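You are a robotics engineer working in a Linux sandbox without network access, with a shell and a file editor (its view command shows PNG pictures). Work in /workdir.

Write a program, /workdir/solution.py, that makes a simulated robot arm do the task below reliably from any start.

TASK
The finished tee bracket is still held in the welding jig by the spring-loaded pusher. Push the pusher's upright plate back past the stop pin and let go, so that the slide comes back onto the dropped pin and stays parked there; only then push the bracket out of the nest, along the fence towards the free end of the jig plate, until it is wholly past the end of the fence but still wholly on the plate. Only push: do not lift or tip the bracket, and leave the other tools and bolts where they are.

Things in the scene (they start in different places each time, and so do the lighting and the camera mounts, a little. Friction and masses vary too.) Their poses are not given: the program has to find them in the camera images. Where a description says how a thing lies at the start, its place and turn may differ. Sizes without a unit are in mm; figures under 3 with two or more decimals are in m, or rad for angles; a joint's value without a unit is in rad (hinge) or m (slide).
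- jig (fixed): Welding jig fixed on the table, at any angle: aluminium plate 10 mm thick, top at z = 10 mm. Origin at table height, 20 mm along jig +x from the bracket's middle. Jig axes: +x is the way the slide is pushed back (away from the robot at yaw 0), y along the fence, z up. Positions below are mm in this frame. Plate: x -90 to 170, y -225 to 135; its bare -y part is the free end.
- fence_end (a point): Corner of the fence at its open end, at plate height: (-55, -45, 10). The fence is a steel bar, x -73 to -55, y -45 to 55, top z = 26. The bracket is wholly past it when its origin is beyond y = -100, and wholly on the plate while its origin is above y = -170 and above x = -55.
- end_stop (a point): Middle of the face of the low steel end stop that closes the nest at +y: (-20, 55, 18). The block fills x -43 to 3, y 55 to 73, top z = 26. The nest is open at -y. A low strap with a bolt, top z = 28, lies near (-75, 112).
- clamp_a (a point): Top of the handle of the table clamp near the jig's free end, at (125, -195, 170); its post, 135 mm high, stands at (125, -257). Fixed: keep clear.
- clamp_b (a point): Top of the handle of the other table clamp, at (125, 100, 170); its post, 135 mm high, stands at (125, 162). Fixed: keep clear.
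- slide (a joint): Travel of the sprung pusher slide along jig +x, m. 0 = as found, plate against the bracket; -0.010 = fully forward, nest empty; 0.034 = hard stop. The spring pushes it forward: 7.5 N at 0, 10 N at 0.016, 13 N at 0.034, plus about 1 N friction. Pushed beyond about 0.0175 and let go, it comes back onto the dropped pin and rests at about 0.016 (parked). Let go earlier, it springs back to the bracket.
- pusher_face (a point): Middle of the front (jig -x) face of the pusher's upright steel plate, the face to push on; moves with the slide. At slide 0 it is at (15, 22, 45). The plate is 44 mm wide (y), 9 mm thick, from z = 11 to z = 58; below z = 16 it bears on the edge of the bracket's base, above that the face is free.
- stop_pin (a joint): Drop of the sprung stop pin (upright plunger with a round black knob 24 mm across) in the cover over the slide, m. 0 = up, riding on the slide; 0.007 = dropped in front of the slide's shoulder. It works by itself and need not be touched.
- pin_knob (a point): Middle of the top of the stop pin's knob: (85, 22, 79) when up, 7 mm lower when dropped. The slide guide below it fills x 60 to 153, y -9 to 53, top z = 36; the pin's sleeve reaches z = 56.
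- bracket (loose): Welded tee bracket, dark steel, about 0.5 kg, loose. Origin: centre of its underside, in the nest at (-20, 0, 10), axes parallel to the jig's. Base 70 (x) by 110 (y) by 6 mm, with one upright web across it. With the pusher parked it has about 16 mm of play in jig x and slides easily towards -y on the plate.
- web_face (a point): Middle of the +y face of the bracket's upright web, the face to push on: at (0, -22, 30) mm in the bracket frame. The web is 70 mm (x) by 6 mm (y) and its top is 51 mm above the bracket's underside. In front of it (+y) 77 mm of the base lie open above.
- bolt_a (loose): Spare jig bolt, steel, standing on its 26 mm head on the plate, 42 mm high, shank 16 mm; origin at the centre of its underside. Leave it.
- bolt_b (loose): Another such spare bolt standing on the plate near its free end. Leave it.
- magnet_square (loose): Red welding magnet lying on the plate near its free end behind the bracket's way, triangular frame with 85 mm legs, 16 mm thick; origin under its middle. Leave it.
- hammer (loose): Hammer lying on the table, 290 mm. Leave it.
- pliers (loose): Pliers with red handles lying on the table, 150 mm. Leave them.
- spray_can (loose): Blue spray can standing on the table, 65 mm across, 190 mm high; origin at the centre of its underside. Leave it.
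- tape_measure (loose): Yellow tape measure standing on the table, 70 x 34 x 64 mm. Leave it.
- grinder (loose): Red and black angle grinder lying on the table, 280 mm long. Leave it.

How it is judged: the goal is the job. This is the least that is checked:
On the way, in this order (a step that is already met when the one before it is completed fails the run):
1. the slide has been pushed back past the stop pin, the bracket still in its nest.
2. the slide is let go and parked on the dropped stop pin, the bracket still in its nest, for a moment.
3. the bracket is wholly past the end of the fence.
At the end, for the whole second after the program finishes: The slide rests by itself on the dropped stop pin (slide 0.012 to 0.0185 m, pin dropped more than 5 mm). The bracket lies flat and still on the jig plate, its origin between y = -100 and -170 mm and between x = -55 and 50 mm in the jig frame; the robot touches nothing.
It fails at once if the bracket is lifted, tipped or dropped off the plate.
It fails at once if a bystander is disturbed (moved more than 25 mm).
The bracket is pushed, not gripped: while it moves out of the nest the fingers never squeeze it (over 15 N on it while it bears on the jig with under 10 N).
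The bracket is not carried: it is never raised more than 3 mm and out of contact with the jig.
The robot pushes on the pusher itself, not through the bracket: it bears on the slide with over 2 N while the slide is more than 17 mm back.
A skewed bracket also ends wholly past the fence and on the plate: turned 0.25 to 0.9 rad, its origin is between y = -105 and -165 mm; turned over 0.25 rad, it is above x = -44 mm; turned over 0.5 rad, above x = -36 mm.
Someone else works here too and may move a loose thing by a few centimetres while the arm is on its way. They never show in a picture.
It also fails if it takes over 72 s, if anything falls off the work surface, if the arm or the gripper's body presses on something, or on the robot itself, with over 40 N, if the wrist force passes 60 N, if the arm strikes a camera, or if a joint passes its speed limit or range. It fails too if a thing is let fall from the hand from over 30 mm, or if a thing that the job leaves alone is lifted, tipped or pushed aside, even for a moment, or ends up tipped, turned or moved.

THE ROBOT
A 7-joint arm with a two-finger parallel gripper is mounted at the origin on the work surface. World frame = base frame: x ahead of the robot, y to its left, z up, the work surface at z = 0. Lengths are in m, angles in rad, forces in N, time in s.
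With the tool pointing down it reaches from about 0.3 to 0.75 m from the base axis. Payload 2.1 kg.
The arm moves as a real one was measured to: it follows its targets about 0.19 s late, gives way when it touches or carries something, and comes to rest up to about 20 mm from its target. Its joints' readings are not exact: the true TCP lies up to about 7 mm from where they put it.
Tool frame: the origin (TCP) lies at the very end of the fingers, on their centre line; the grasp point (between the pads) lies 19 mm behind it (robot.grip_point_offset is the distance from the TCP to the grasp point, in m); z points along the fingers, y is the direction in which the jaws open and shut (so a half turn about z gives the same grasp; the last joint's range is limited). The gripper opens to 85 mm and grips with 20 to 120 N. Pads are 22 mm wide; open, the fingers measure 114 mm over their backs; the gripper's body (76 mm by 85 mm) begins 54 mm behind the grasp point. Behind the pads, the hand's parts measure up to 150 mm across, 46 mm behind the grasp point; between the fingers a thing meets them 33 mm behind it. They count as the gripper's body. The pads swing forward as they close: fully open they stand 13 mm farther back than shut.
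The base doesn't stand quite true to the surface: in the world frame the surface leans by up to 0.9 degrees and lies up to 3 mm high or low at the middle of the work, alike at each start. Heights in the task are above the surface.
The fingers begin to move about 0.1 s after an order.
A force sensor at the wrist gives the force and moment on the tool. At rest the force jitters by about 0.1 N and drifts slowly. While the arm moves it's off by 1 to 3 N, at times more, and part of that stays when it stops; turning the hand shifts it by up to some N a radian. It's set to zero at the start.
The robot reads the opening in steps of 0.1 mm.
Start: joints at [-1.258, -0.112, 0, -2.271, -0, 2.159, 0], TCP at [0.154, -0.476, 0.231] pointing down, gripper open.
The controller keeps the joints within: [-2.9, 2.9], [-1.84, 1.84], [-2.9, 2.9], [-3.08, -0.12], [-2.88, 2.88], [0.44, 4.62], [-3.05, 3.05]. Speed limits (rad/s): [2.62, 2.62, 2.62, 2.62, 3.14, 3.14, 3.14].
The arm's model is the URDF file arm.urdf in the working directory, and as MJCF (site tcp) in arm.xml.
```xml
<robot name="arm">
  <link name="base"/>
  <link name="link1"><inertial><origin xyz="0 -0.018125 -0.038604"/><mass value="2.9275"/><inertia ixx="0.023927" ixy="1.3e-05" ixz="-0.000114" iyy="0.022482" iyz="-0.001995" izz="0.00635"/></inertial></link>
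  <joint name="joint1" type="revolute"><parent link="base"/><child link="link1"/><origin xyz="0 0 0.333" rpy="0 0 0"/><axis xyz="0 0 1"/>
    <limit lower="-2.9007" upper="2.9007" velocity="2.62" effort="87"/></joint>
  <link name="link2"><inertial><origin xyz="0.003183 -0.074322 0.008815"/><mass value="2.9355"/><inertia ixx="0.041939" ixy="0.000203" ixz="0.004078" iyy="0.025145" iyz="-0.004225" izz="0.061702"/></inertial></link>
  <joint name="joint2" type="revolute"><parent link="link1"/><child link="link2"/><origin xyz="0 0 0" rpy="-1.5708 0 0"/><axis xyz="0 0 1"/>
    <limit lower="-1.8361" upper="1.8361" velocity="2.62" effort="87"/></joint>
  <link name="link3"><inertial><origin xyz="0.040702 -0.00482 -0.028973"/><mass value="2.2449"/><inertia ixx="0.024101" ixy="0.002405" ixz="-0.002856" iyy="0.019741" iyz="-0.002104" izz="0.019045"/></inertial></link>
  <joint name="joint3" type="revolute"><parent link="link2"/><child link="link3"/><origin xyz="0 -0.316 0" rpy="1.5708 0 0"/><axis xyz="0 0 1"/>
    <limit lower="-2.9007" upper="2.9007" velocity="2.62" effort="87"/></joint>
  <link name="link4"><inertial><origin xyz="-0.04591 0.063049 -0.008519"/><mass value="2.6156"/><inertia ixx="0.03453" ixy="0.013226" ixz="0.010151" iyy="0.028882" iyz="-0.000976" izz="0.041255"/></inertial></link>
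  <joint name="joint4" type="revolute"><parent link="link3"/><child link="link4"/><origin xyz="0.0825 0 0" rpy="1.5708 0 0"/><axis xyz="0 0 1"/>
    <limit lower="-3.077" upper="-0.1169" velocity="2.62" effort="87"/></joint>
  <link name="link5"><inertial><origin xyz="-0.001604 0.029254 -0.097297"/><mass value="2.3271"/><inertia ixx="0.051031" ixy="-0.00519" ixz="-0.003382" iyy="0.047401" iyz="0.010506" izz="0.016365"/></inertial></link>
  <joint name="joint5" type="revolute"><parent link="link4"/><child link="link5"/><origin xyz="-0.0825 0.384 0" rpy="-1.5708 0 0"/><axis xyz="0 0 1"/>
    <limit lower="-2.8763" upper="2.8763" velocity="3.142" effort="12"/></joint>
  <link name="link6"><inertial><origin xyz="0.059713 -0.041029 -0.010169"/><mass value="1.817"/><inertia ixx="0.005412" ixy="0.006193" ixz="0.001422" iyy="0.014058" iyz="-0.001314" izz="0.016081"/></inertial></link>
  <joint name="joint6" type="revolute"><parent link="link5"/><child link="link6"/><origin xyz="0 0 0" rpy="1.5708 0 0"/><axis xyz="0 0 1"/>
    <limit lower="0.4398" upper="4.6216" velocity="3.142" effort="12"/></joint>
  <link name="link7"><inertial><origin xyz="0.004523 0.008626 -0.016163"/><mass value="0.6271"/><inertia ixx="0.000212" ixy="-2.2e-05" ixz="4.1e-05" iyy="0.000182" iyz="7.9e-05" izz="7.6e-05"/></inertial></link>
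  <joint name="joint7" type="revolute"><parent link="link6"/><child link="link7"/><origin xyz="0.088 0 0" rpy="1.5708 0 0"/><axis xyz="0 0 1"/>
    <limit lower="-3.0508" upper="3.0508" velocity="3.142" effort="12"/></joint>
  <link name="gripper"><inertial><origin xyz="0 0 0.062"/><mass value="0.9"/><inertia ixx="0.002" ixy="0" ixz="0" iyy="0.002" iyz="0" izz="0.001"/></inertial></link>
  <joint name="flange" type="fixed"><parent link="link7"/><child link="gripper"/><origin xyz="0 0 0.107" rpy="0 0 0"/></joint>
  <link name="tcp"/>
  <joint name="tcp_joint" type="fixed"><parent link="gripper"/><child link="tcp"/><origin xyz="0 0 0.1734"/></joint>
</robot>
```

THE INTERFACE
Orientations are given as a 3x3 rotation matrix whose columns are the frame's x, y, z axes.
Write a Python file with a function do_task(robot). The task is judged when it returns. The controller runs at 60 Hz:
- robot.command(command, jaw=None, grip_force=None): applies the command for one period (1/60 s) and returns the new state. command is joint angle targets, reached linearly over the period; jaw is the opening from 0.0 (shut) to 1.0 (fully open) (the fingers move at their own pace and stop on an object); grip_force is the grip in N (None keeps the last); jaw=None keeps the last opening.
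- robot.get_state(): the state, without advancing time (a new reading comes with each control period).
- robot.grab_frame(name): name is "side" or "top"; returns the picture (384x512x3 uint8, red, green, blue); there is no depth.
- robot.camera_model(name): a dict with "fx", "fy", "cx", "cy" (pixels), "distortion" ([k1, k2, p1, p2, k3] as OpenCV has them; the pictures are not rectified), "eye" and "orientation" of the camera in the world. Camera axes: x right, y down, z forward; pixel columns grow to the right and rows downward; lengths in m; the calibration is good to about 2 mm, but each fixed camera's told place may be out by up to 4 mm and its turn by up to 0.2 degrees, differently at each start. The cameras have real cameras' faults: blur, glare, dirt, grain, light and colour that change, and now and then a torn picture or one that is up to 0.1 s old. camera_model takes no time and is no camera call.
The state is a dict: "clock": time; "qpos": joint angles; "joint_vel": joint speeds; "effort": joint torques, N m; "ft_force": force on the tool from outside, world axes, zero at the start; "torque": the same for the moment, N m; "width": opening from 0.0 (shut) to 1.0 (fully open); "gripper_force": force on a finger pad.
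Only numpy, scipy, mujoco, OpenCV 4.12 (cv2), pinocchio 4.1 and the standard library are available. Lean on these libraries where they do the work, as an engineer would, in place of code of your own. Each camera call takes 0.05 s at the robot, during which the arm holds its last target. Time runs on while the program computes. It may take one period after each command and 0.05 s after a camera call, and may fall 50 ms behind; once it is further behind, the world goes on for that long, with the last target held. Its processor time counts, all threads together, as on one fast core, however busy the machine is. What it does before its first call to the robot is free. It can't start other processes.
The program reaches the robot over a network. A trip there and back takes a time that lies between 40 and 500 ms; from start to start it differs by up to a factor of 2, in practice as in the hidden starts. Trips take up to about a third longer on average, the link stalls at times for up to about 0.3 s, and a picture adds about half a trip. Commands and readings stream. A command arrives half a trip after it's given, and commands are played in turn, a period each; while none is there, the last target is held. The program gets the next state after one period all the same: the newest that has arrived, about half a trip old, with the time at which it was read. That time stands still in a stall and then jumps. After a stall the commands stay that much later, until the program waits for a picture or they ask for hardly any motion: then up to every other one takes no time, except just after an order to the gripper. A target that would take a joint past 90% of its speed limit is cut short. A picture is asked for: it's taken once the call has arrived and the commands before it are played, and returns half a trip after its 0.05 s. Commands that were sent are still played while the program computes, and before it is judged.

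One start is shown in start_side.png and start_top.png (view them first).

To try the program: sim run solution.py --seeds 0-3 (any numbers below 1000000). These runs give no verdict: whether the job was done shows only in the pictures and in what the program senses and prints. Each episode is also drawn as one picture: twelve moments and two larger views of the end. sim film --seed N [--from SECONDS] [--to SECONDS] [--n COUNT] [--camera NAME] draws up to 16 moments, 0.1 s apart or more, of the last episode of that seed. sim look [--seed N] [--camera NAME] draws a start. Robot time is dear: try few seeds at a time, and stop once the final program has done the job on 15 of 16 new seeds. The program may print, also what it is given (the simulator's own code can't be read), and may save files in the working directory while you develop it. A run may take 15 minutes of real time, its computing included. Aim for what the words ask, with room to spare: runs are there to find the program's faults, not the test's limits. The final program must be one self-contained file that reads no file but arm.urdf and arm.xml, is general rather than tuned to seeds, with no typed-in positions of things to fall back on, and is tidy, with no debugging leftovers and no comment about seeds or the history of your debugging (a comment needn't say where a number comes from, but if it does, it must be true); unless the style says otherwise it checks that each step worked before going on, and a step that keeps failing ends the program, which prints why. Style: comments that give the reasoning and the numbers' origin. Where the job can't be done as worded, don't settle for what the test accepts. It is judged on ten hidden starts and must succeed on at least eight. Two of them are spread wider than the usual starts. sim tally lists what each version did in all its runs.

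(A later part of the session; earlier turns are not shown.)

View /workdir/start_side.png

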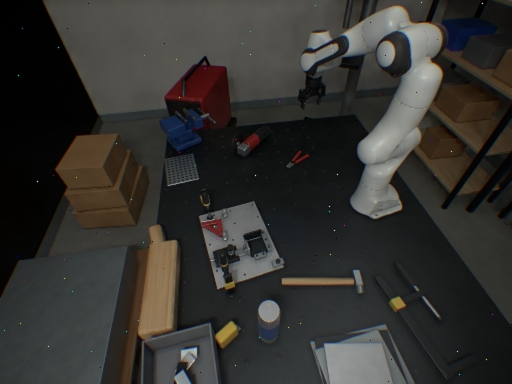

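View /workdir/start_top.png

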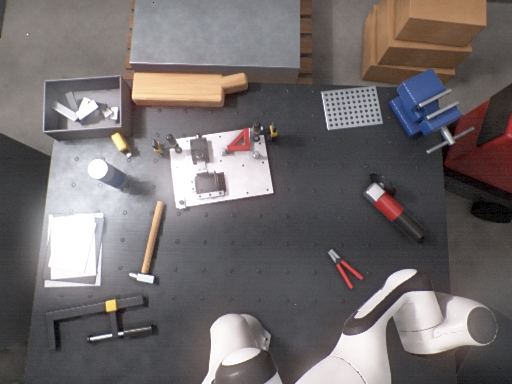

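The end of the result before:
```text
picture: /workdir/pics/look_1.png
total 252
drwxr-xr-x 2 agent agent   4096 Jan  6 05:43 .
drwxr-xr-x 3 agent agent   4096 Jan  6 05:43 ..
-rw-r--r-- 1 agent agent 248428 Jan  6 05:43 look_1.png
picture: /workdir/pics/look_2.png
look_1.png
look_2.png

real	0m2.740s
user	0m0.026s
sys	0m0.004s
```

```bash
cd /workdir; mkdir -p looks; for s in $(seq 0 23); do for c in top side; do sim look --seed $s --camera $c >/dev/null; cp pics/look_$s.png looks/${c}_$s.png; done; done; python -c "
import cv2,numpy as np
for c in ['top','side']:
  I=[cv2.imread(f'looks/{c}_{s}.png') for s in range(12)];print(I[0].shape)
  cv2.imwrite(f'/tmp/{c}.png',np.vstack([np.hstack(I[i:i+3]) for i in range(0,12,3)]))"
```

View /tmp/top.png

View /tmp/side.png

```text
cp: cannot stat 'pics/look_0.png': No such file or directory
cp: cannot stat 'pics/look_0.png': No such file or directory
[ WARN:0@0.012] global loadsave.cpp:275 findDecoder imread_('looks/top_0.png'): can't open/read file: check file path/integrity
Traceback (most recent call last):
  File "<string>", line 4, in <module>
    I=[cv2.imread(f'looks/{c}_{s}.png') for s in range(12)];print(I[0].shape)
                                                                  ^^^^^^^^^^
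AttributeError: 'NoneType' object has no attribute 'shape'
```

```text
The path /tmp/top.png does not exist. Please provide a valid path.
```

```text
The path /tmp/side.png does not exist. Please provide a valid path.
```

```bash
cd /workdir; sim look --seed 0 --camera top; ls pics | head -30; python -c "
import cv2,numpy as np
for c in ['top','side']:
  I=[cv2.imread(f'looks/{c}_{s}.png') for s in range(1,13)];print(I[0].shape)
  cv2.imwrite(f'/tmp/{c}.png',np.vstack([np.hstack(I[i:i+3]) for i in range(0,12,3)]))"
```

View /tmp/top.png

View /tmp/side.png

```text
picture: /workdir/pics/look_51.png
look_1.png
look_10.png
look_11.png
look_12.png
look_13.png
look_14.png
look_15.png
look_16.png
look_17.png
look_18.png
look_19.png
look_2.png
look_20.png
look_21.png
look_22.png
look_23.png
look_24.png
look_25.png
look_26.png
look_27.png
look_28.png
look_29.png
look_3.png
look_30.png
look_31.png
look_32.png
look_33.png
look_34.png
look_35.png
look_36.png
(384, 512, 3)
(384, 512, 3)
```

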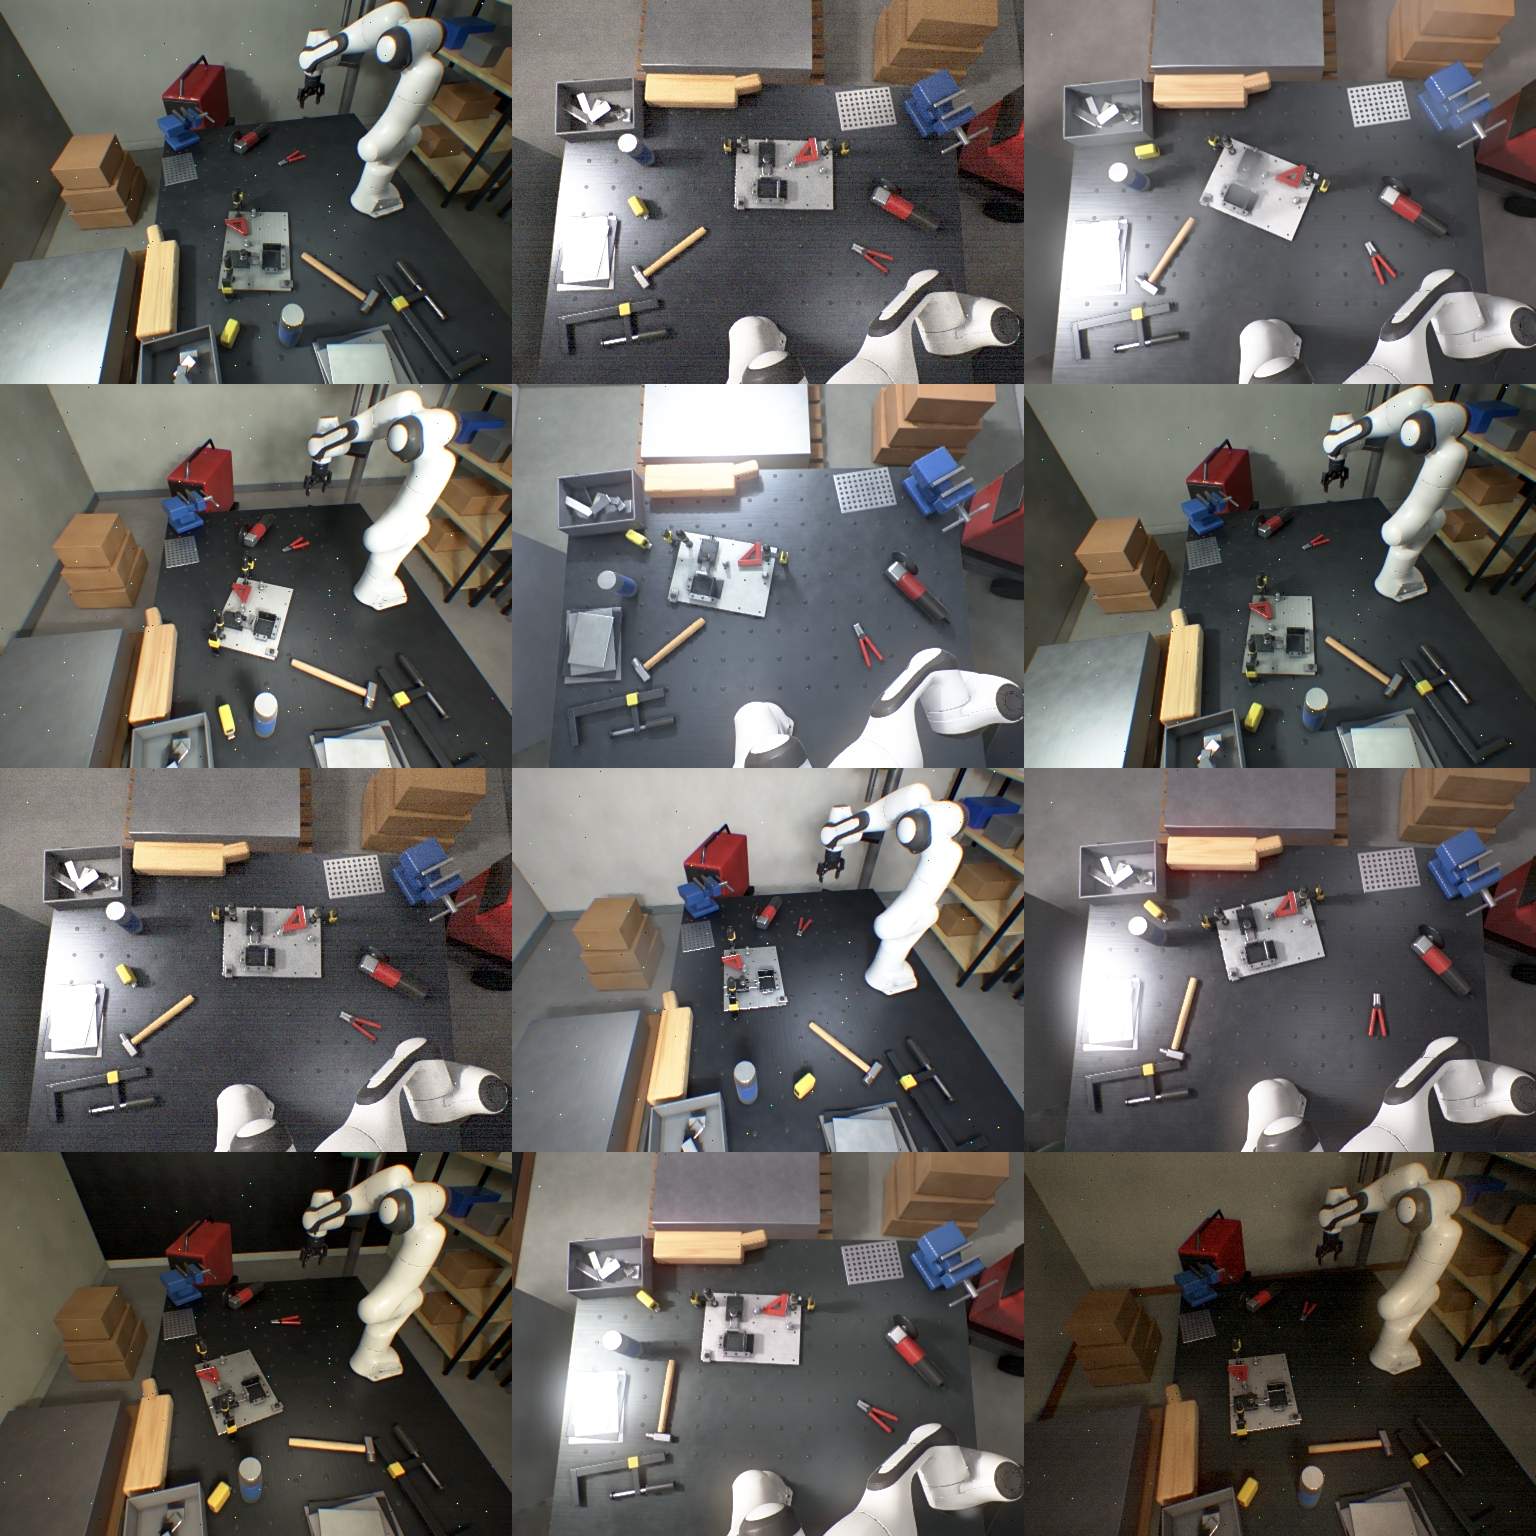

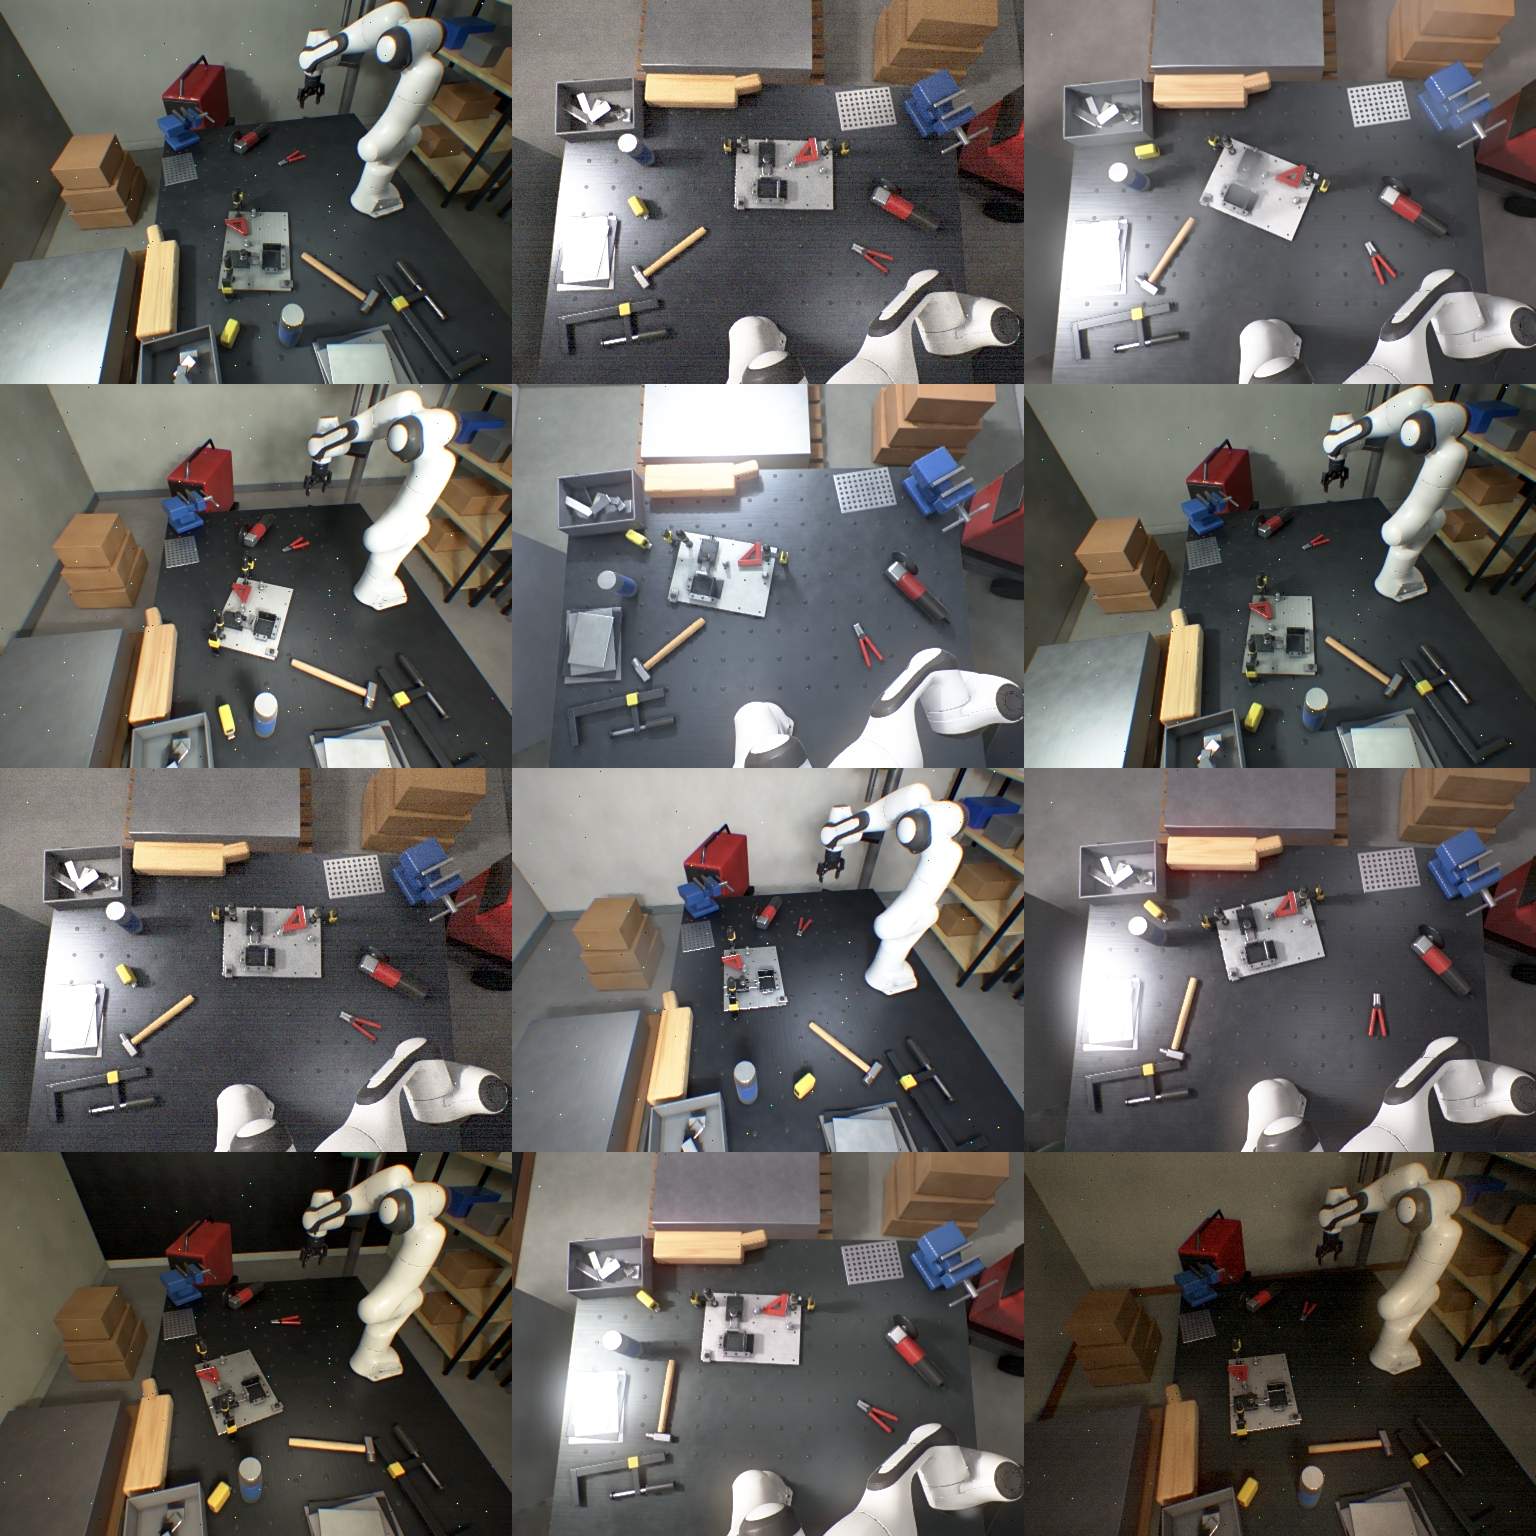

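```bash
cd /workdir; rm looks/*; for s in $(seq 0 23); do cp pics/look_$((3+2*s)).png looks/top_$s.png; cp pics/look_$((4+2*s)).png looks/side_$s.png; done; python -c "
import cv2,numpy as np
I=[cv2.resize(cv2.imread(f'looks/top_{s}.png')[90:290,130:370],None,fx=1.6,fy=1.6) for s in range(24)]
cv2.imwrite(f'/tmp/top.png',np.vstack([np.hstack(I[i:i+4]) for i in range(0,24,4)]))"
mkdir -p dev data
cat > dev/probe.py <<'E'
import numpy as np, mujoco, pickle, time
from scipy.spatial.transform import Rotation as Rot
m=mujoco.MjModel.from_xml_path('arm.xml'); d=mujoco.MjData(m)
def fk(q):
    d.qpos[:]=q; mujoco.mj_kinematics(m,d); mujoco.mj_comPos(m,d)
    return d.site_xpos[0].copy(), d.site_xmat[0].reshape(3,3).copy()
def ik(q,p,R):
    q=q.copy()
    for _ in range(4):
        p0,R0=fk(q); J=np.zeros((6,7)); mujoco.mj_jacSite(m,d,J[:3],J[3:],0)
        e=np.r_[p-p0,Rot.from_matrix(R@R0.T).as_rotvec()]
        Ji=np.linalg.pinv(J); q+=Ji@e
    return q
def do_task(robot):
    s=robot.get_state(); out={'cams':{n:robot.camera_model(n) for n in('top','side')},'im':[],'log':[]}
    print(s,out['cams'])
    def grab(tag):
        for n in('top','side'):
            out['im'].append((tag,n,robot.grab_frame(n),robot.get_state()))
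    for i in range(3): grab('start')
    q=np.array(s['qpos']); p,R=fk(q); print(p,R)
    def cmd(q,jaw=None):
        s=robot.command(q,jaw=jaw); out['log'].append((q.copy(),s))
    def move(p1,R1,T,hold):
        nonlocal q,p,R
        rv=Rot.from_matrix(R1@R.T).as_rotvec()
        for u in np.linspace(0,1,int(T*60)):
            u=u*u*(3-2*u); q=ik(q,p+u*(p1-p),Rot.from_rotvec(rv*u).as_matrix()@R); cmd(q,0.0)
        p,R=p1,R1
        for _ in range(int(hold*60)): cmd(q)
    Rd=np.diag([1.,-1,-1])
    move(np.array([.45,-.15,.3]),Rd,2,0)
    move(np.array([.45,0,.25]),Rd,1,1.5); grab('hover')
    for dp in([.03,0,0],[-.03,0,0],[0,-.05,0],[0,.05,0],[0,0,-.03],[0,0,.03]):
        move(p+dp,Rd,1.5,1)
    grab('end')
    pickle.dump(out,open('data/probe.pkl','wb'))
E
time sim run dev/probe.py --seeds 0
```

View /tmp/top.png

```text
seed 0: ran (24.12 s)
  peaks (forces smoothed over 0.04 s; joint_speed as a share of its limit): {'wrist_N': 1.18, 'joint_speed': 0.16}
  printed:
    {'clock': 0.0, 'qpos': array([-1.25800276e+00, -1.08771857e-01,  5.30776509e-06, -2.27247607e+00,
            1.18416967e-07,  2.15928773e+00,  5.36272490e-06]), 'joint_vel': array([-3.97243650e-03, -1.62386738e-03, -3.38649691e-03,  6.67010115e-05,
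            1.80708316e-03,  6.24024326e-03,  4.44875215e-04]), 'effort': array([-1.69093626e-01, -2.75327455e+01, -2.78325417e-01,  2.32575229e+01,
            6.56885489e-01,  2.51316256e+00,  9.85359766e-03]), 'ft_force': array([0., 0., 0.]), 'torque': array([-0.0044577 , -0.00288341, -0.00670509]), 'gripper_force': 0.0, 'width': 0.9998477751756438} {'top': {'fx': 348.56, 'fy': 348.12800000000004, 'cx': 259.38800000000003, 'cy': 192.5, 'distortion': array([-0.05472,  0.05893, -0.00073,  0.0007 , -0.01938]), 'eye': array([ 0.28980909, -0.02470975,  1.24367071]), 'orientation': array([[-0.00592279, -0.98415047,  0.1772365 ],
           [-0.99995589,  0.00453691, -0.00822363],
           [ 0.00728919, -0.17727739, -0.98413393]])}, 'side': {'fx': 279.4773333333333, 'fy': 279.4773333333333, 'cx': 258.60400000000004, 'cy': 194.68933333333334, 'distortion': array([0., 0., 0., 0., 0.]), 'eye': array([0.60055701, 0.75423693, 0.93917574]), 'orientation': array([[-0.99169888,  0.08874919, -0.09304256],
           [ 0.12848377,  0.71224415, -0.6900726 ],
           [ 0.00502563, -0.69629868, -0.71773455]])}}
    [ 0.15356578 -0.47481058  0.22915184] [[ 3.07715474e-01 -9.51477460e-01 -1.35255709e-03]
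     [-9.51468172e-01 -3.07718447e-01  4.20426145e-03]
     [-4.41646678e-03 -6.80128185e-06 -9.99990247e-01]]
seed 0 drawn, picture: /workdir/pics/film_1_0.png
1 run

real	0m27.413s
user	0m0.021s
sys	0m0.011s
```

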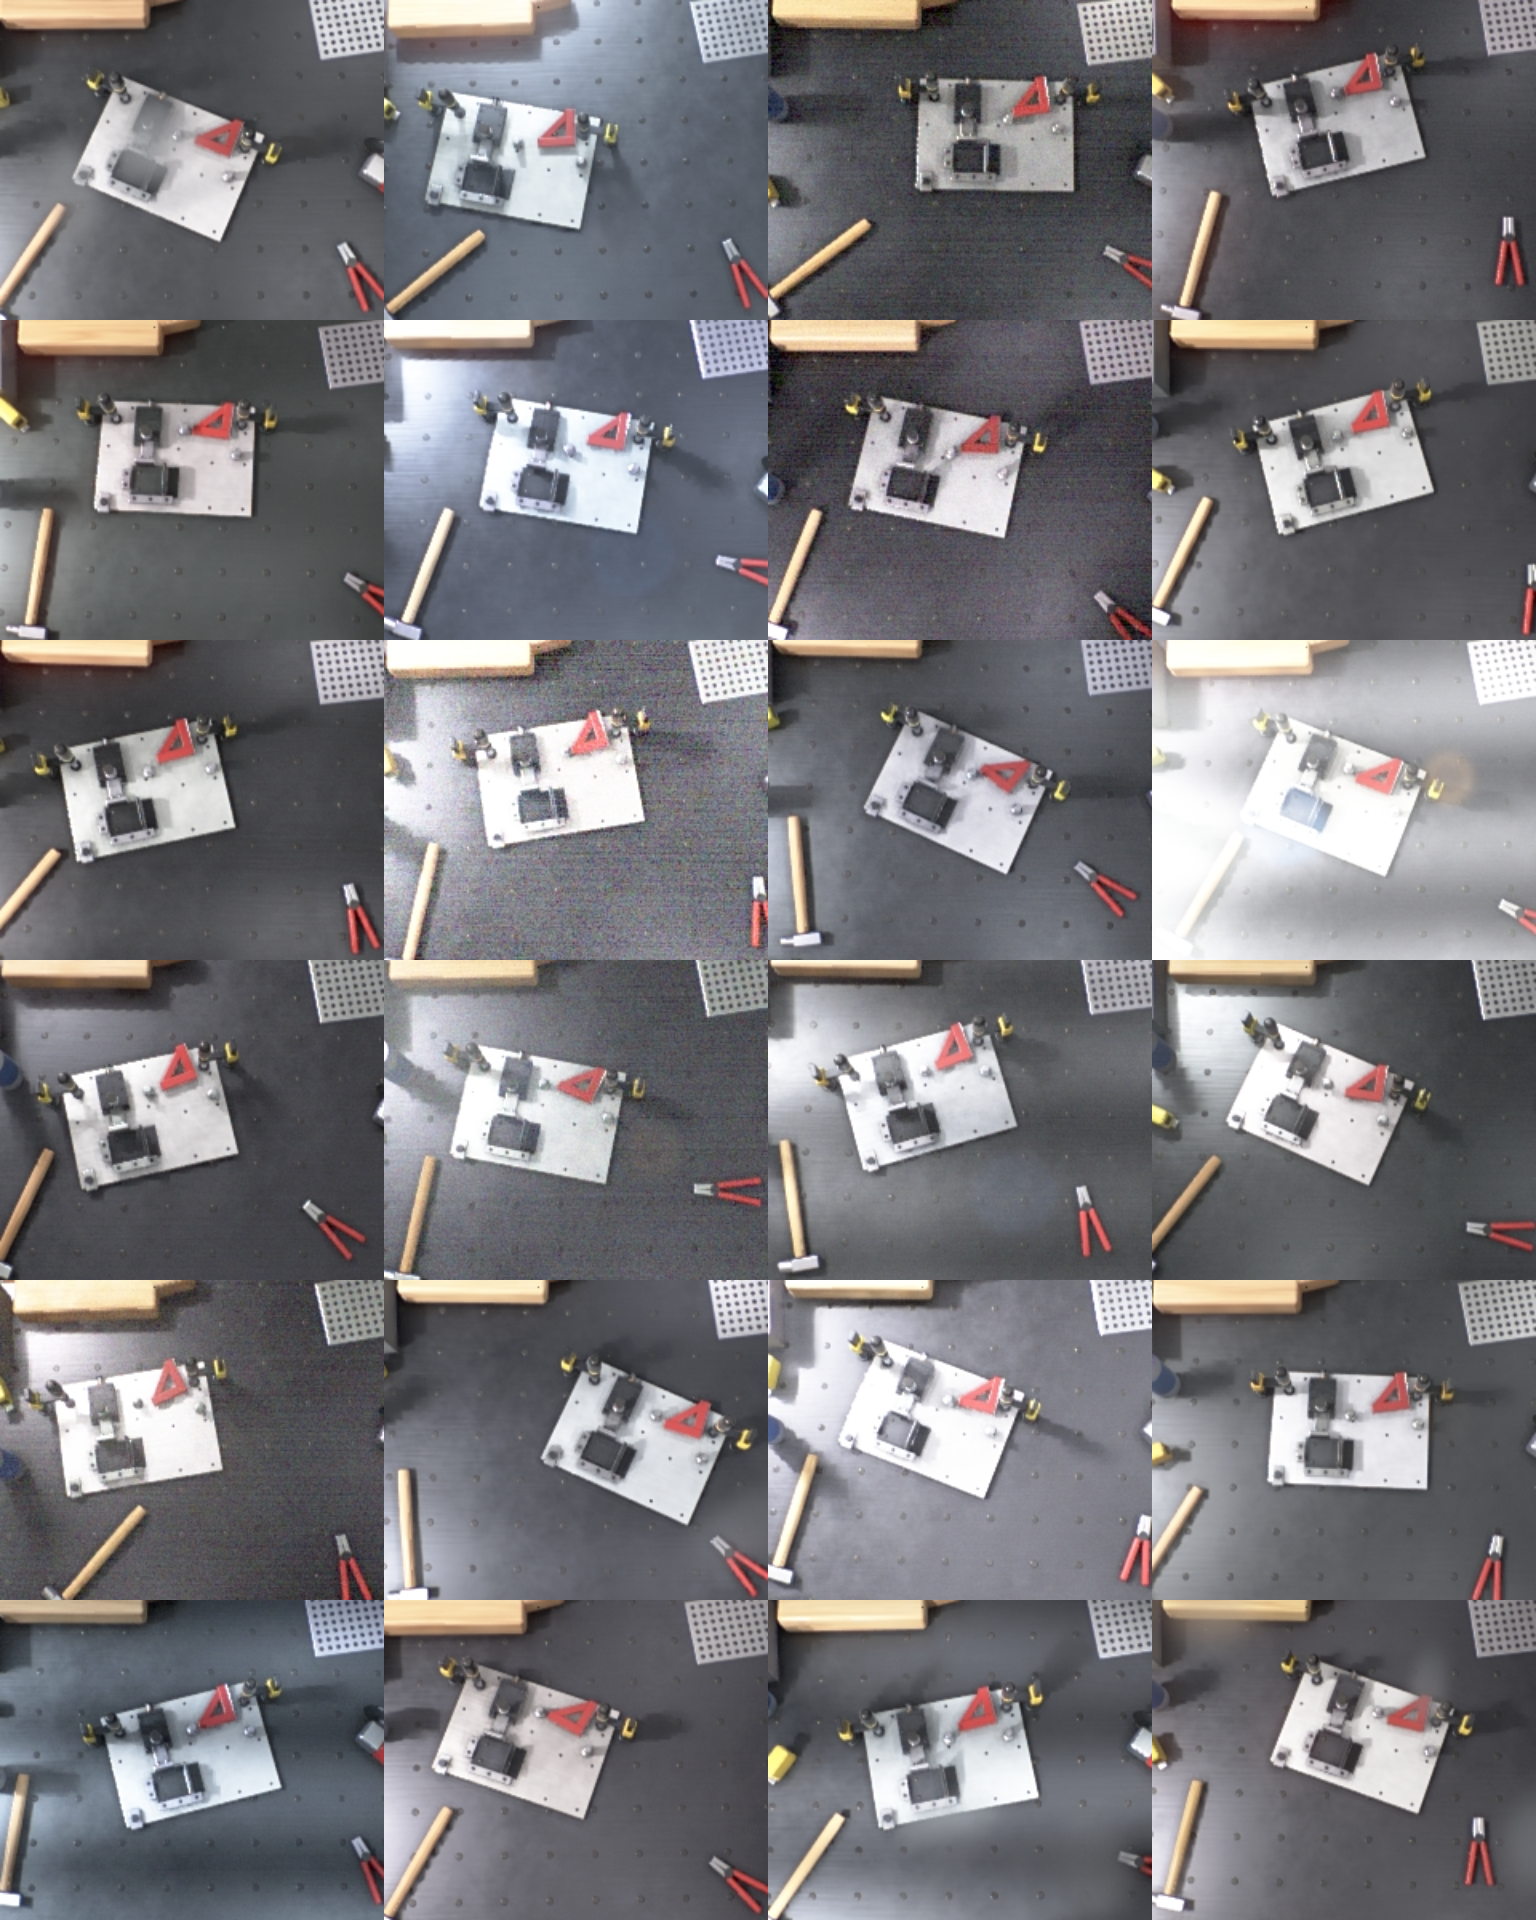

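```bash
cd /workdir; python -c "import matplotlib; print(matplotlib.__version__)"; cat > dev/an.py <<'E'
import pickle,numpy as np,sys,cv2
sys.path.insert(0,'dev')
from probe import fk
from scipy.spatial.transform import Rotation as Rot
np.set_printoptions(precision=1,suppress=True,linewidth=200)
o=pickle.load(open('data/probe.pkl','rb'))
for t,n,im,s in o['im']: print(t,n,s['clock'])
for i,(q,s) in enumerate(o['log']):
    if i%15==0:
        a,A=fk(q);b,B=fk(s['qpos'])
        print(i,round(s['clock'],2),a*1e3,(b-a)*1e3,Rot.from_matrix(B@A.T).as_rotvec()*1e3,(s['qpos']-q)*1e3,s['ft_force'],round(s['width'],2))
I=[x[2] for x in o['im'] if x[0]=='hover']
cv2.imwrite('/tmp/z.png',cv2.resize(np.hstack(I)[:,:,::-1],None,fx=1.9,fy=1.9))
E
python dev/an.py
```

View /workdir/pics/film_1_0.png

```text
start top 0.225
start side 0.5583
start top 0.8583
start side 1.175
start top 1.4667
start side 1.7667
hover top 6.625
hover side 6.9667
end top 22.4333
end side 22.7083
0 1.77 [ 153.6 -474.8  229.2] [-0. -0. -0.] [-0. -0. -0.] [-0.  0. -0.  0.  0.  0. -0.] [ 0.1 -0.2 -0. ] 1.0
15 2.03 [ 166.5 -460.6  232.2] [-12.9 -14.2  -3.1] [  0.1   0.2 -54.9] [-18.1  30.8 -15.6  26.   -2.6   4.7  22.9] [0.2 0.1 0.2] 1.0
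30 2.27 [ 200.6 -423.3  240.4] [-46.1 -49.6 -13. ] [   3.9    2.1 -196.5] [-67.4 104.9 -57.2  78.9 -14.5  21.2  81. ] [-1.1 -0.   0.6] 0.66
45 2.52 [ 248.7 -370.6  251.9] [-71.1 -86.9 -26. ] [   7.2    7.9 -319.5] [-117.4  173.1  -96.3  109.5  -40.    51.9  131.3] [-1.9 -1.3 -0.9] 0.21
60 2.78 [ 303.7 -310.4  265. ] [ -76.4 -102.4  -29.1] [   0.2    7.5 -370. ] [-147.5  154.2 -110.5   68.5  -61.9   76.8  150.7] [ 1.7 -0.2 -2.8] 0.0
75 3.03 [ 358.4 -250.4  278.1] [ -80.1 -105.4  -27.7] [  -2.5    4.1 -396.5] [-160.    82.7 -120.1   -5.2  -62.2   79.6  152.4] [ 0.1 -1.8  2.7] 0.0
90 3.29 [ 405.8 -198.5  289.4] [-71.2 -91.7 -25.4] [  -5.5   -0.4 -358.6] [-132.     1.9 -110.5  -77.   -40.6   74.1  133.9] [ 0.2 -0.6 -0.3] 0.0
105 3.54 [ 438.7 -162.4  297.3] [-57.  -66.  -24.1] [ -13.1   -3.6 -277.7] [ -84.1  -52.9  -84.8 -122.8  -17.1   73.2  108.3] [ 0.6 -0.6 -2.9] 0.0
120 3.79 [ 450. -150.  300.] [-32.  -31.5 -12.8] [ -25.   -11.3 -149.3] [ -32.2  -62.9  -42.6 -100.    -7.2   56.1   69.1] [-0.5 -0.9  0.6] 0.0
135 4.04 [ 450.  -125.8  291.9] [ -8.2 -29.2   1.5] [-24.1 -13.4 -45.7] [-18.8 -10.8 -34.1 -15.3 -24.4  23.5   2.8] [-0.4  0.3  0.8] 0.0
150 4.29 [450.  -73.1 274.4] [ -2.  -73.6  17. ] [-15.9  -9.7 -21. ] [-58.5  38.8 -85.7  62.7 -58.6 -19.7 -85.7] [-1.5 -1.2 -0. ] 0.0
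165 4.52 [450.  -21.3 257.1] [  2.9 -91.   25.2] [ 5.9  1.2 10.8] [ -78.3   53.2 -117.3   94.   -63.2  -60.6 -157.6] [-0.5 -1.  -0.7] 0.0
180 4.79 [450.   0. 250.] [  3.7 -46.1  10.8] [17.  22.2 24.2] [-37.7  44.3 -69.3  58.9 -37.7 -52.4 -99.3] [-1.  -0.5 -0.7] 0.0
195 5.03 [450.   0. 250.] [ 1.2 -6.5 -1.9] [10.5 23.7 26.5] [ -1.5  32.5 -15.4  23.7 -17.2 -21.2 -29.7] [-0.4  0.3 -0.9] 0.0
210 5.28 [450.   0. 250.] [-0.2 -0.1 -4.6] [ 6.8 22.8 25.5] [  4.8  27.9  -5.3  14.1 -14.3 -13.1 -16. ] [-0.8 -0.7 -0. ] 0.0
225 5.53 [450.   0. 250.] [ 0.  -0.1 -4.6] [ 6.8 22.2 25.4] [  4.8  27.9  -5.3  14.1 -14.2 -12.3 -16. ] [-0.9 -0.6 -0.2] 0.0
240 5.78 [450.   0. 250.] [ 0.  -0.1 -4.6] [ 6.8 22.1 25.3] [  4.8  27.9  -5.3  14.1 -14.2 -12.3 -16. ] [-0.9 -0.6  0. ] 0.0
255 6.04 [450.   0. 250.] [ 0.  -0.1 -4.6] [ 6.8 22.1 25.3] [  4.8  27.9  -5.3  14.1 -14.2 -12.3 -15.9] [-0.8 -0.6  0. ] 0.0
270 6.97 [450.   0. 250.] [ 0.  -0.1 -4.6] [ 6.8 22.1 25.3] [  4.8  27.9  -5.3  14.1 -14.2 -12.3 -15.9] [-0.9 -0.4 -0. ] 0.0
285 7.21 [452.3   0.  250. ] [-2.2 -0.1 -4.6] [ 6.8 22.1 25.3] [  6.9  20.1  -7.8   7.4 -10.3 -13.2 -19.3] [-1.1 -0.5  0. ] 0.0
300 7.47 [457.9  -0.  250. ] [-7.6 -0.1 -4.5] [ 6.6 21.1 24.8] [ 12.    0.5 -13.8  -9.4  -0.2 -14.1 -27.4] [-0.8 -0.3 -0.2] 0.0
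315 7.72 [465.3  -0.  250. ] [-13.8  -0.3  -4.2] [ 5.8 17.  22.6] [ 18.4 -25.  -21.5 -31.4  13.4 -12.  -36.7] [-0.5  0.  -0.2] 0.0
330 7.97 [472.5   0.  250. ] [-19.   -0.6  -3.7] [ 4.9 10.2 18.6] [ 24.2 -49.7 -28.9 -53.4  27.5  -6.3 -44.5] [-1.3 -0.4 -0.2] 0.0
345 8.22 [478.  -0. 250.] [-19.6   1.4  -3.9] [11.   6.1 15.5] [ 28.3 -54.7 -31.9 -59.5  38.6  -1.5 -46.6] [-1.3 -0.2  0.5] 0.0
360 8.48 [480.   0. 250.] [-14.6   2.9  -4.2] [15.3  5.8 15. ] [ 28.2 -37.2 -29.6 -45.4  34.    0.5 -39.4] [-1.  -0.5  0.4] 0.0
375 8.72 [480.   0. 250.] [-10.2   2.9  -4.5] [17.4  6.9 14.8] [ 25.4 -20.1 -26.6 -31.2  26.5   0.8 -33.2] [-0.4 -0.2  0.2] 0.0
390 8.98 [480.   0. 250.] [-8.8  3.1 -4.7] [18.9  7.3 14.8] [ 24.7 -14.7 -26.1 -26.9  25.    0.8 -31.9] [-1.2 -0.4  0.2] 0.0
405 9.22 [480.   0. 250.] [-8.8  3.2 -4.6] [18.8  7.2 14.9] [ 24.7 -14.7 -25.8 -26.7  25.    0.8 -31.7] [-1.1 -0.5 -0.2] 0.0
420 9.44 [480.  -0. 250.] [-8.8  3.2 -4.6] [18.8  7.2 15. ] [ 24.7 -14.7 -25.8 -26.7  25.    0.8 -31.7] [-1.2 -0.3  0.3] 0.0
435 9.72 [477.7   0.  250. ] [-6.5  3.2 -4.6] [18.8  7.2 15. ] [ 23.1  -6.7 -23.6 -19.7  20.3   1.  -27.8] [-1.1 -0.4 -0. ] 0.0
450 9.95 [472.1  -0.  250. ] [-0.8  3.2 -4.6] [18.8  7.2 15. ] [ 18.9  13.1 -18.   -2.3   8.8   2.  -18.3] [-1.  -0.3  0.2] 0.0
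465 10.22 [464.7   0.  250. ] [ 6.5  3.2 -4.6] [18.8  7.2 14.9] [ 13.   38.7 -10.5  20.   -5.4   3.6  -6.4] [-1.1 -0.2  0.2] 0.0
480 10.47 [457.5   0.  250. ] [13.6  3.2 -4.8] [18.8  7.6 14.9] [  6.7  63.9  -2.9  41.3 -18.8   5.7   5. ] [-0.5  0.   0.2] 0.0
495 10.71 [452.  -0. 250.] [14.9  2.2 -6.3] [13.7 11.2 13.2] [  1.7  73.2   2.9  45.9 -28.6   7.7  13.3] [-0.5 -0.7  0.4] 0.0
510 10.97 [450.   0. 250.] [10.2  0.9 -6.4] [ 5.1 11.   7.2] [ -0.1  55.3   5.1  30.8 -26.5   8.4  16.3] [-0.5 -0.7 -0. ] 0.0
525 11.22 [450.   0. 250.] [ 5.6  0.5 -6.1] [0.6 9.6 1.5] [ -0.1  36.7   5.1  16.  -20.    8.4  16.2] [-0.7 -0.2 -0.2] 0.0
540 11.48 [450.   0. 250.] [ 4.2  0.2 -6. ] [-1.4  9.2 -0. ] [ -0.1  31.    5.1  11.5 -18.7   8.4  16.3] [-0.9 -0.1 -0.5] 0.0
555 11.7 [450.   0. 250.] [ 4.1  0.2 -6. ] [-1.3  9.3 -0.1] [ -0.1  31.    5.   11.3 -18.6   8.4  16.3] [-0.9 -0.3 -0.5] 0.0
570 11.96 [450.   0. 250.] [ 4.1  0.2 -6. ] [-1.3  9.3 -0.1] [ -0.1  31.    5.   11.3 -18.6   8.4  16.3] [-0.7 -0.2 -0.2] 0.0
585 12.22 [450.   -3.8 250. ] [ 4.1  4.  -6. ] [-1.3  9.4 -0.1] [  3.2  29.8   9.8  11.4 -16.4   8.   22.9] [-1.1  0.2 -0.2] 0.0
600 12.46 [450.  -13.2 250. ] [ 4.1 12.8 -6. ] [-0.9  9.3 -1.5] [ 11.6  26.6  19.9  10.9 -10.8   7.   39.4] [-1.2  0.3 -0.1] 0.0
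615 12.72 [450.  -25.4 250. ] [ 3.7 20.4 -5.6] [  1.9   8.5 -11.1] [22.7 21.5 23.6  8.5 -3.1  5.7 59.2] [-0.8  0.1  0.2] 0.0
630 12.97 [450.  -37.5 250. ] [ 3.2 24.4 -5. ] [  6.6   7.  -14.5] [32.1 15.6 20.3  4.5  4.8  4.3 64.2] [-0.3 -0.4  0.7] 0.0
645 13.22 [450.  -46.7 250. ] [ 2.5 21.7 -4.2] [ 10.8   4.9 -16.9] [29.3 10.5 14.7  1.2 11.   3.3 54.7] [-1.1 -0.5 -0.1] 0.0
660 13.48 [450. -50. 250.] [ 1.8 14.2 -3.4] [ 14.3   2.5 -19. ] [20.9  8.5  5.  -0.  13.3  2.9 37.8] [-1.6  0.4 -0.1] 0.0
675 13.72 [450. -50. 250.] [ 1.4  8.2 -2.9] [ 16.1   1.  -20.1] [14.3  8.5 -2.3 -0.  13.3  2.9 25.4] [-1.4 -0.3 -0.2] 0.0
690 13.97 [450. -50. 250.] [ 1.4  7.3 -2.8] [ 16.4   0.7 -20.2] [13.3  8.5 -3.5 -0.1 13.3  2.9 23.3] [-1.   0.   0.2] 0.0
705 14.21 [450. -50. 250.] [ 1.4  7.3 -2.8] [ 16.4   0.7 -20.2] [13.3  8.5 -3.5 -0.1 13.3  2.9 23.3] [-0.7 -0.1  0.2] 0.0
720 14.46 [450. -50. 250.] [ 1.4  7.3 -2.8] [ 16.4   0.7 -20.2] [13.3  8.5 -3.5 -0.1 13.3  2.9 23.3] [-0.7 -0.2 -0. ] 0.0
735 14.72 [450.  -46.2 250. ] [ 1.4  3.5 -2.8] [ 16.4   0.8 -20.2] [ 9.7 10.7 -7.8  1.1 10.7  3.3 17.1] [-0.7 -0.2  0.1] 0.0
750 14.97 [450.  -36.8 250. ] [ 1.4 -5.9 -2.8] [ 16.4   0.8 -20.2] [  0.8  16.  -18.8   3.4   4.3   4.4   1.5] [-0.7 -0.  -0.1] 0.0
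765 15.21 [450.  -24.6 250. ] [  1.4 -17.2  -2.9] [ 15.9   1.1 -18.2] [-10.5  21.9 -31.2   5.6  -3.7   5.8 -19.1] [-1.1 -0.6  0. ] 0.0
780 15.48 [450.  -12.5 250. ] [  1.9 -20.6  -4. ] [12.2  4.   1.8] [-15.8  26.9 -30.7   6.8 -11.2   7.1 -39.9] [-1.4 -0.4  0.6] 0.0
795 15.72 [450.   -3.3 250. ] [  2.4 -19.4  -5. ] [ 8.8  6.6 17.9] [-13.4  30.  -28.4   7.1 -16.7   8.1 -48.6] [-0.3 -0.2  0.6] 0.0
810 15.98 [450.   0. 250.] [  2.7 -11.4  -6. ] [ 6.6  8.8 21.6] [ -4.9  30.7 -18.3   7.  -16.6   8.4 -34.1] [-0.6 -0.1 -0. ] 0.0
825 16.23 [450.   0. 250.] [ 2.9 -5.  -6. ] [ 6.   8.4 22.1] [  1.   28.9 -10.3   7.  -13.6   8.4 -22.7] [-0.5 -0.3 -0.3] 0.0
840 16.4 [450.   0. 250.] [ 2.9 -4.1 -5.8] [ 5.7  8.  22. ] [  1.7  28.2  -9.2   7.  -13.3   8.4 -21. ] [-1.2 -0.6  0. ] 0.0
855 16.73 [450.   0. 250.] [ 2.9 -4.1 -5.8] [ 5.7  8.  22. ] [  1.7  28.2  -9.2   7.  -13.2   8.4 -21. ] [-0.9 -0.2 -0.1] 0.0
870 16.96 [450.   0. 250.] [ 2.9 -4.1 -5.8] [ 5.7  8.  21.9] [  1.7  28.2  -9.2   7.  -13.2   8.4 -21. ] [-1.  -0.3 -0. ] 0.0
885 17.22 [450.   -0.  247.7] [ 2.9 -4.1 -3.5] [ 5.7  8.  21.9] [  2.   25.5 -10.6  10.8 -12.8   2.1 -21.6] [-0.9 -0.4 -0.1] 0.0
900 17.46 [450.   -0.  242.1] [ 2.9 -4.1  2.1] [ 5.7  8.  21.9] [  2.6  18.3 -14.2  19.9 -11.6 -13.8 -23.3] [-1.  -0.2 -0.1] 0.0
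915 17.73 [450.    0.  234.7] [ 1.  -4.   7.3] [ 5.8 12.7 21.4] [  3.6   8.6 -18.1  26.9  -9.7 -34.6 -25.3] [-1.5 -0.1 -0.2] 0.0
930 17.95 [450.    0.  227.5] [-1.5 -3.7 10.3] [ 4.6 16.9 21.1] [  4.7  -1.7 -20.   27.6  -7.4 -48.6 -26.7] [-0.8  0.6  0.6] 0.0
945 18.22 [450.   0. 222.] [-3.3 -3.7  9.3] [ 1.1 14.6 20.5] [  5.7  -9.7 -19.   18.   -5.3 -43.4 -27. ] [-1.3 -1.  -0.1] 0.0
960 18.48 [450.  -0. 220.] [-4.  -3.4  4.9] [ 0.6 13.2 20. ] [  6.   -7.4 -16.4   7.8  -4.5 -29.6 -25.8] [-0.6 -0.3 -0.1] 0.0
975 18.73 [450.  -0. 220.] [-4.  -3.1  0.6] [ 2.6 13.6 19.6] [  6.   -0.5 -14.6   1.9  -4.5 -18.1 -24.7] [-0.9  0.   0.2] 0.0
990 18.98 [450.  -0. 220.] [-3.8 -3.  -0.2] [ 3.1 13.5 19.5] [  6.    1.1 -14.4   1.2  -4.5 -15.8 -24.4] [-0.7 -0.4 -0.1] 0.0
1005 19.23 [450.  -0. 220.] [-3.8 -3.  -0.2] [ 3.1 13.4 19.5] [  6.    1.1 -14.3   1.2  -4.5 -15.7 -24.4] [-0.6 -0.4  0.2] 0.0
1020 19.48 [450.   0. 220.] [-3.8 -3.  -0.2] [ 3.1 13.4 19.5] [  6.    1.1 -14.3   1.2  -4.5 -15.7 -24.4] [-0.8 -0.4 -0.3] 0.0
1035 19.73 [450.    0.  222.3] [-3.8 -3.  -2.4] [ 3.1 13.4 19.5] [  5.6   4.6 -12.8  -2.1  -5.4  -9.2 -23.4] [-0.7 -0.3  0. ] 0.0
1050 19.95 [450.   -0.  227.9] [-3.8 -3.  -8.1] [ 3.1 13.4 19.5] [  4.6  13.   -9.1 -10.5  -7.5   7.  -21. ] [-0.9 -0.4  0.1] 0.0
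1065 20.22 [450.   -0.  235.3] [ -3.8  -3.  -15.4] [ 3.1 13.4 19.5] [  3.5  23.3  -4.3 -21.7  -9.8  27.9 -18.3] [-0.8 -0.3  0.1] 0.0
1080 20.48 [450.   -0.  242.5] [ -2.4  -2.9 -21.1] [ 2.6  9.9 20. ] [  2.5  32.4   0.4 -30.  -11.7  48.5 -15.9] [-0.9 -0.3 -0.1] 0.0
1095 20.73 [450.   0. 248.] [  1.4  -2.8 -20.6] [-1.7 -2.6 21.3] [  1.9  32.5   3.9 -31.  -12.8  63.1 -14.2] [-1.2 -0.1 -1. ] 0.0
1110 20.98 [450.  -0. 250.] [  2.2  -2.2 -16.1] [-4.9 -5.7 22.1] [  1.7  24.9   4.9 -25.3 -12.3  54.3 -13.6] [-0.4 -0.6 -0.6] 0.0
1125 21.21 [450.  -0. 250.] [  2.2  -2.3 -11.9] [-6.2 -6.5 21.2] [  1.7  18.3   3.3 -19.3 -11.6  43.3 -13.6] [-0.8 -0.5  0.2] 0.0
1140 21.48 [450.  -0. 250.] [  2.2  -2.4 -11. ] [-6.5 -6.5 20.8] [  1.7  16.9   2.8 -18.1 -11.5  40.9 -13.6] [-0.9  0.   0.1] 0.0
1155 21.68 [450.  -0. 250.] [  2.2  -2.4 -11. ] [-6.5 -6.4 20.8] [  1.7  16.9   2.8 -18.1 -11.5  40.8 -13.6] [-0.8  0.  -0.3] 0.0
Traceback (most recent call last):
  File "<string>", line 1, in <module>
    import matplotlib; print(matplotlib.__version__)
    ^^^^^^^^^^^^^^^^^
ModuleNotFoundError: No module named 'matplotlib'
```

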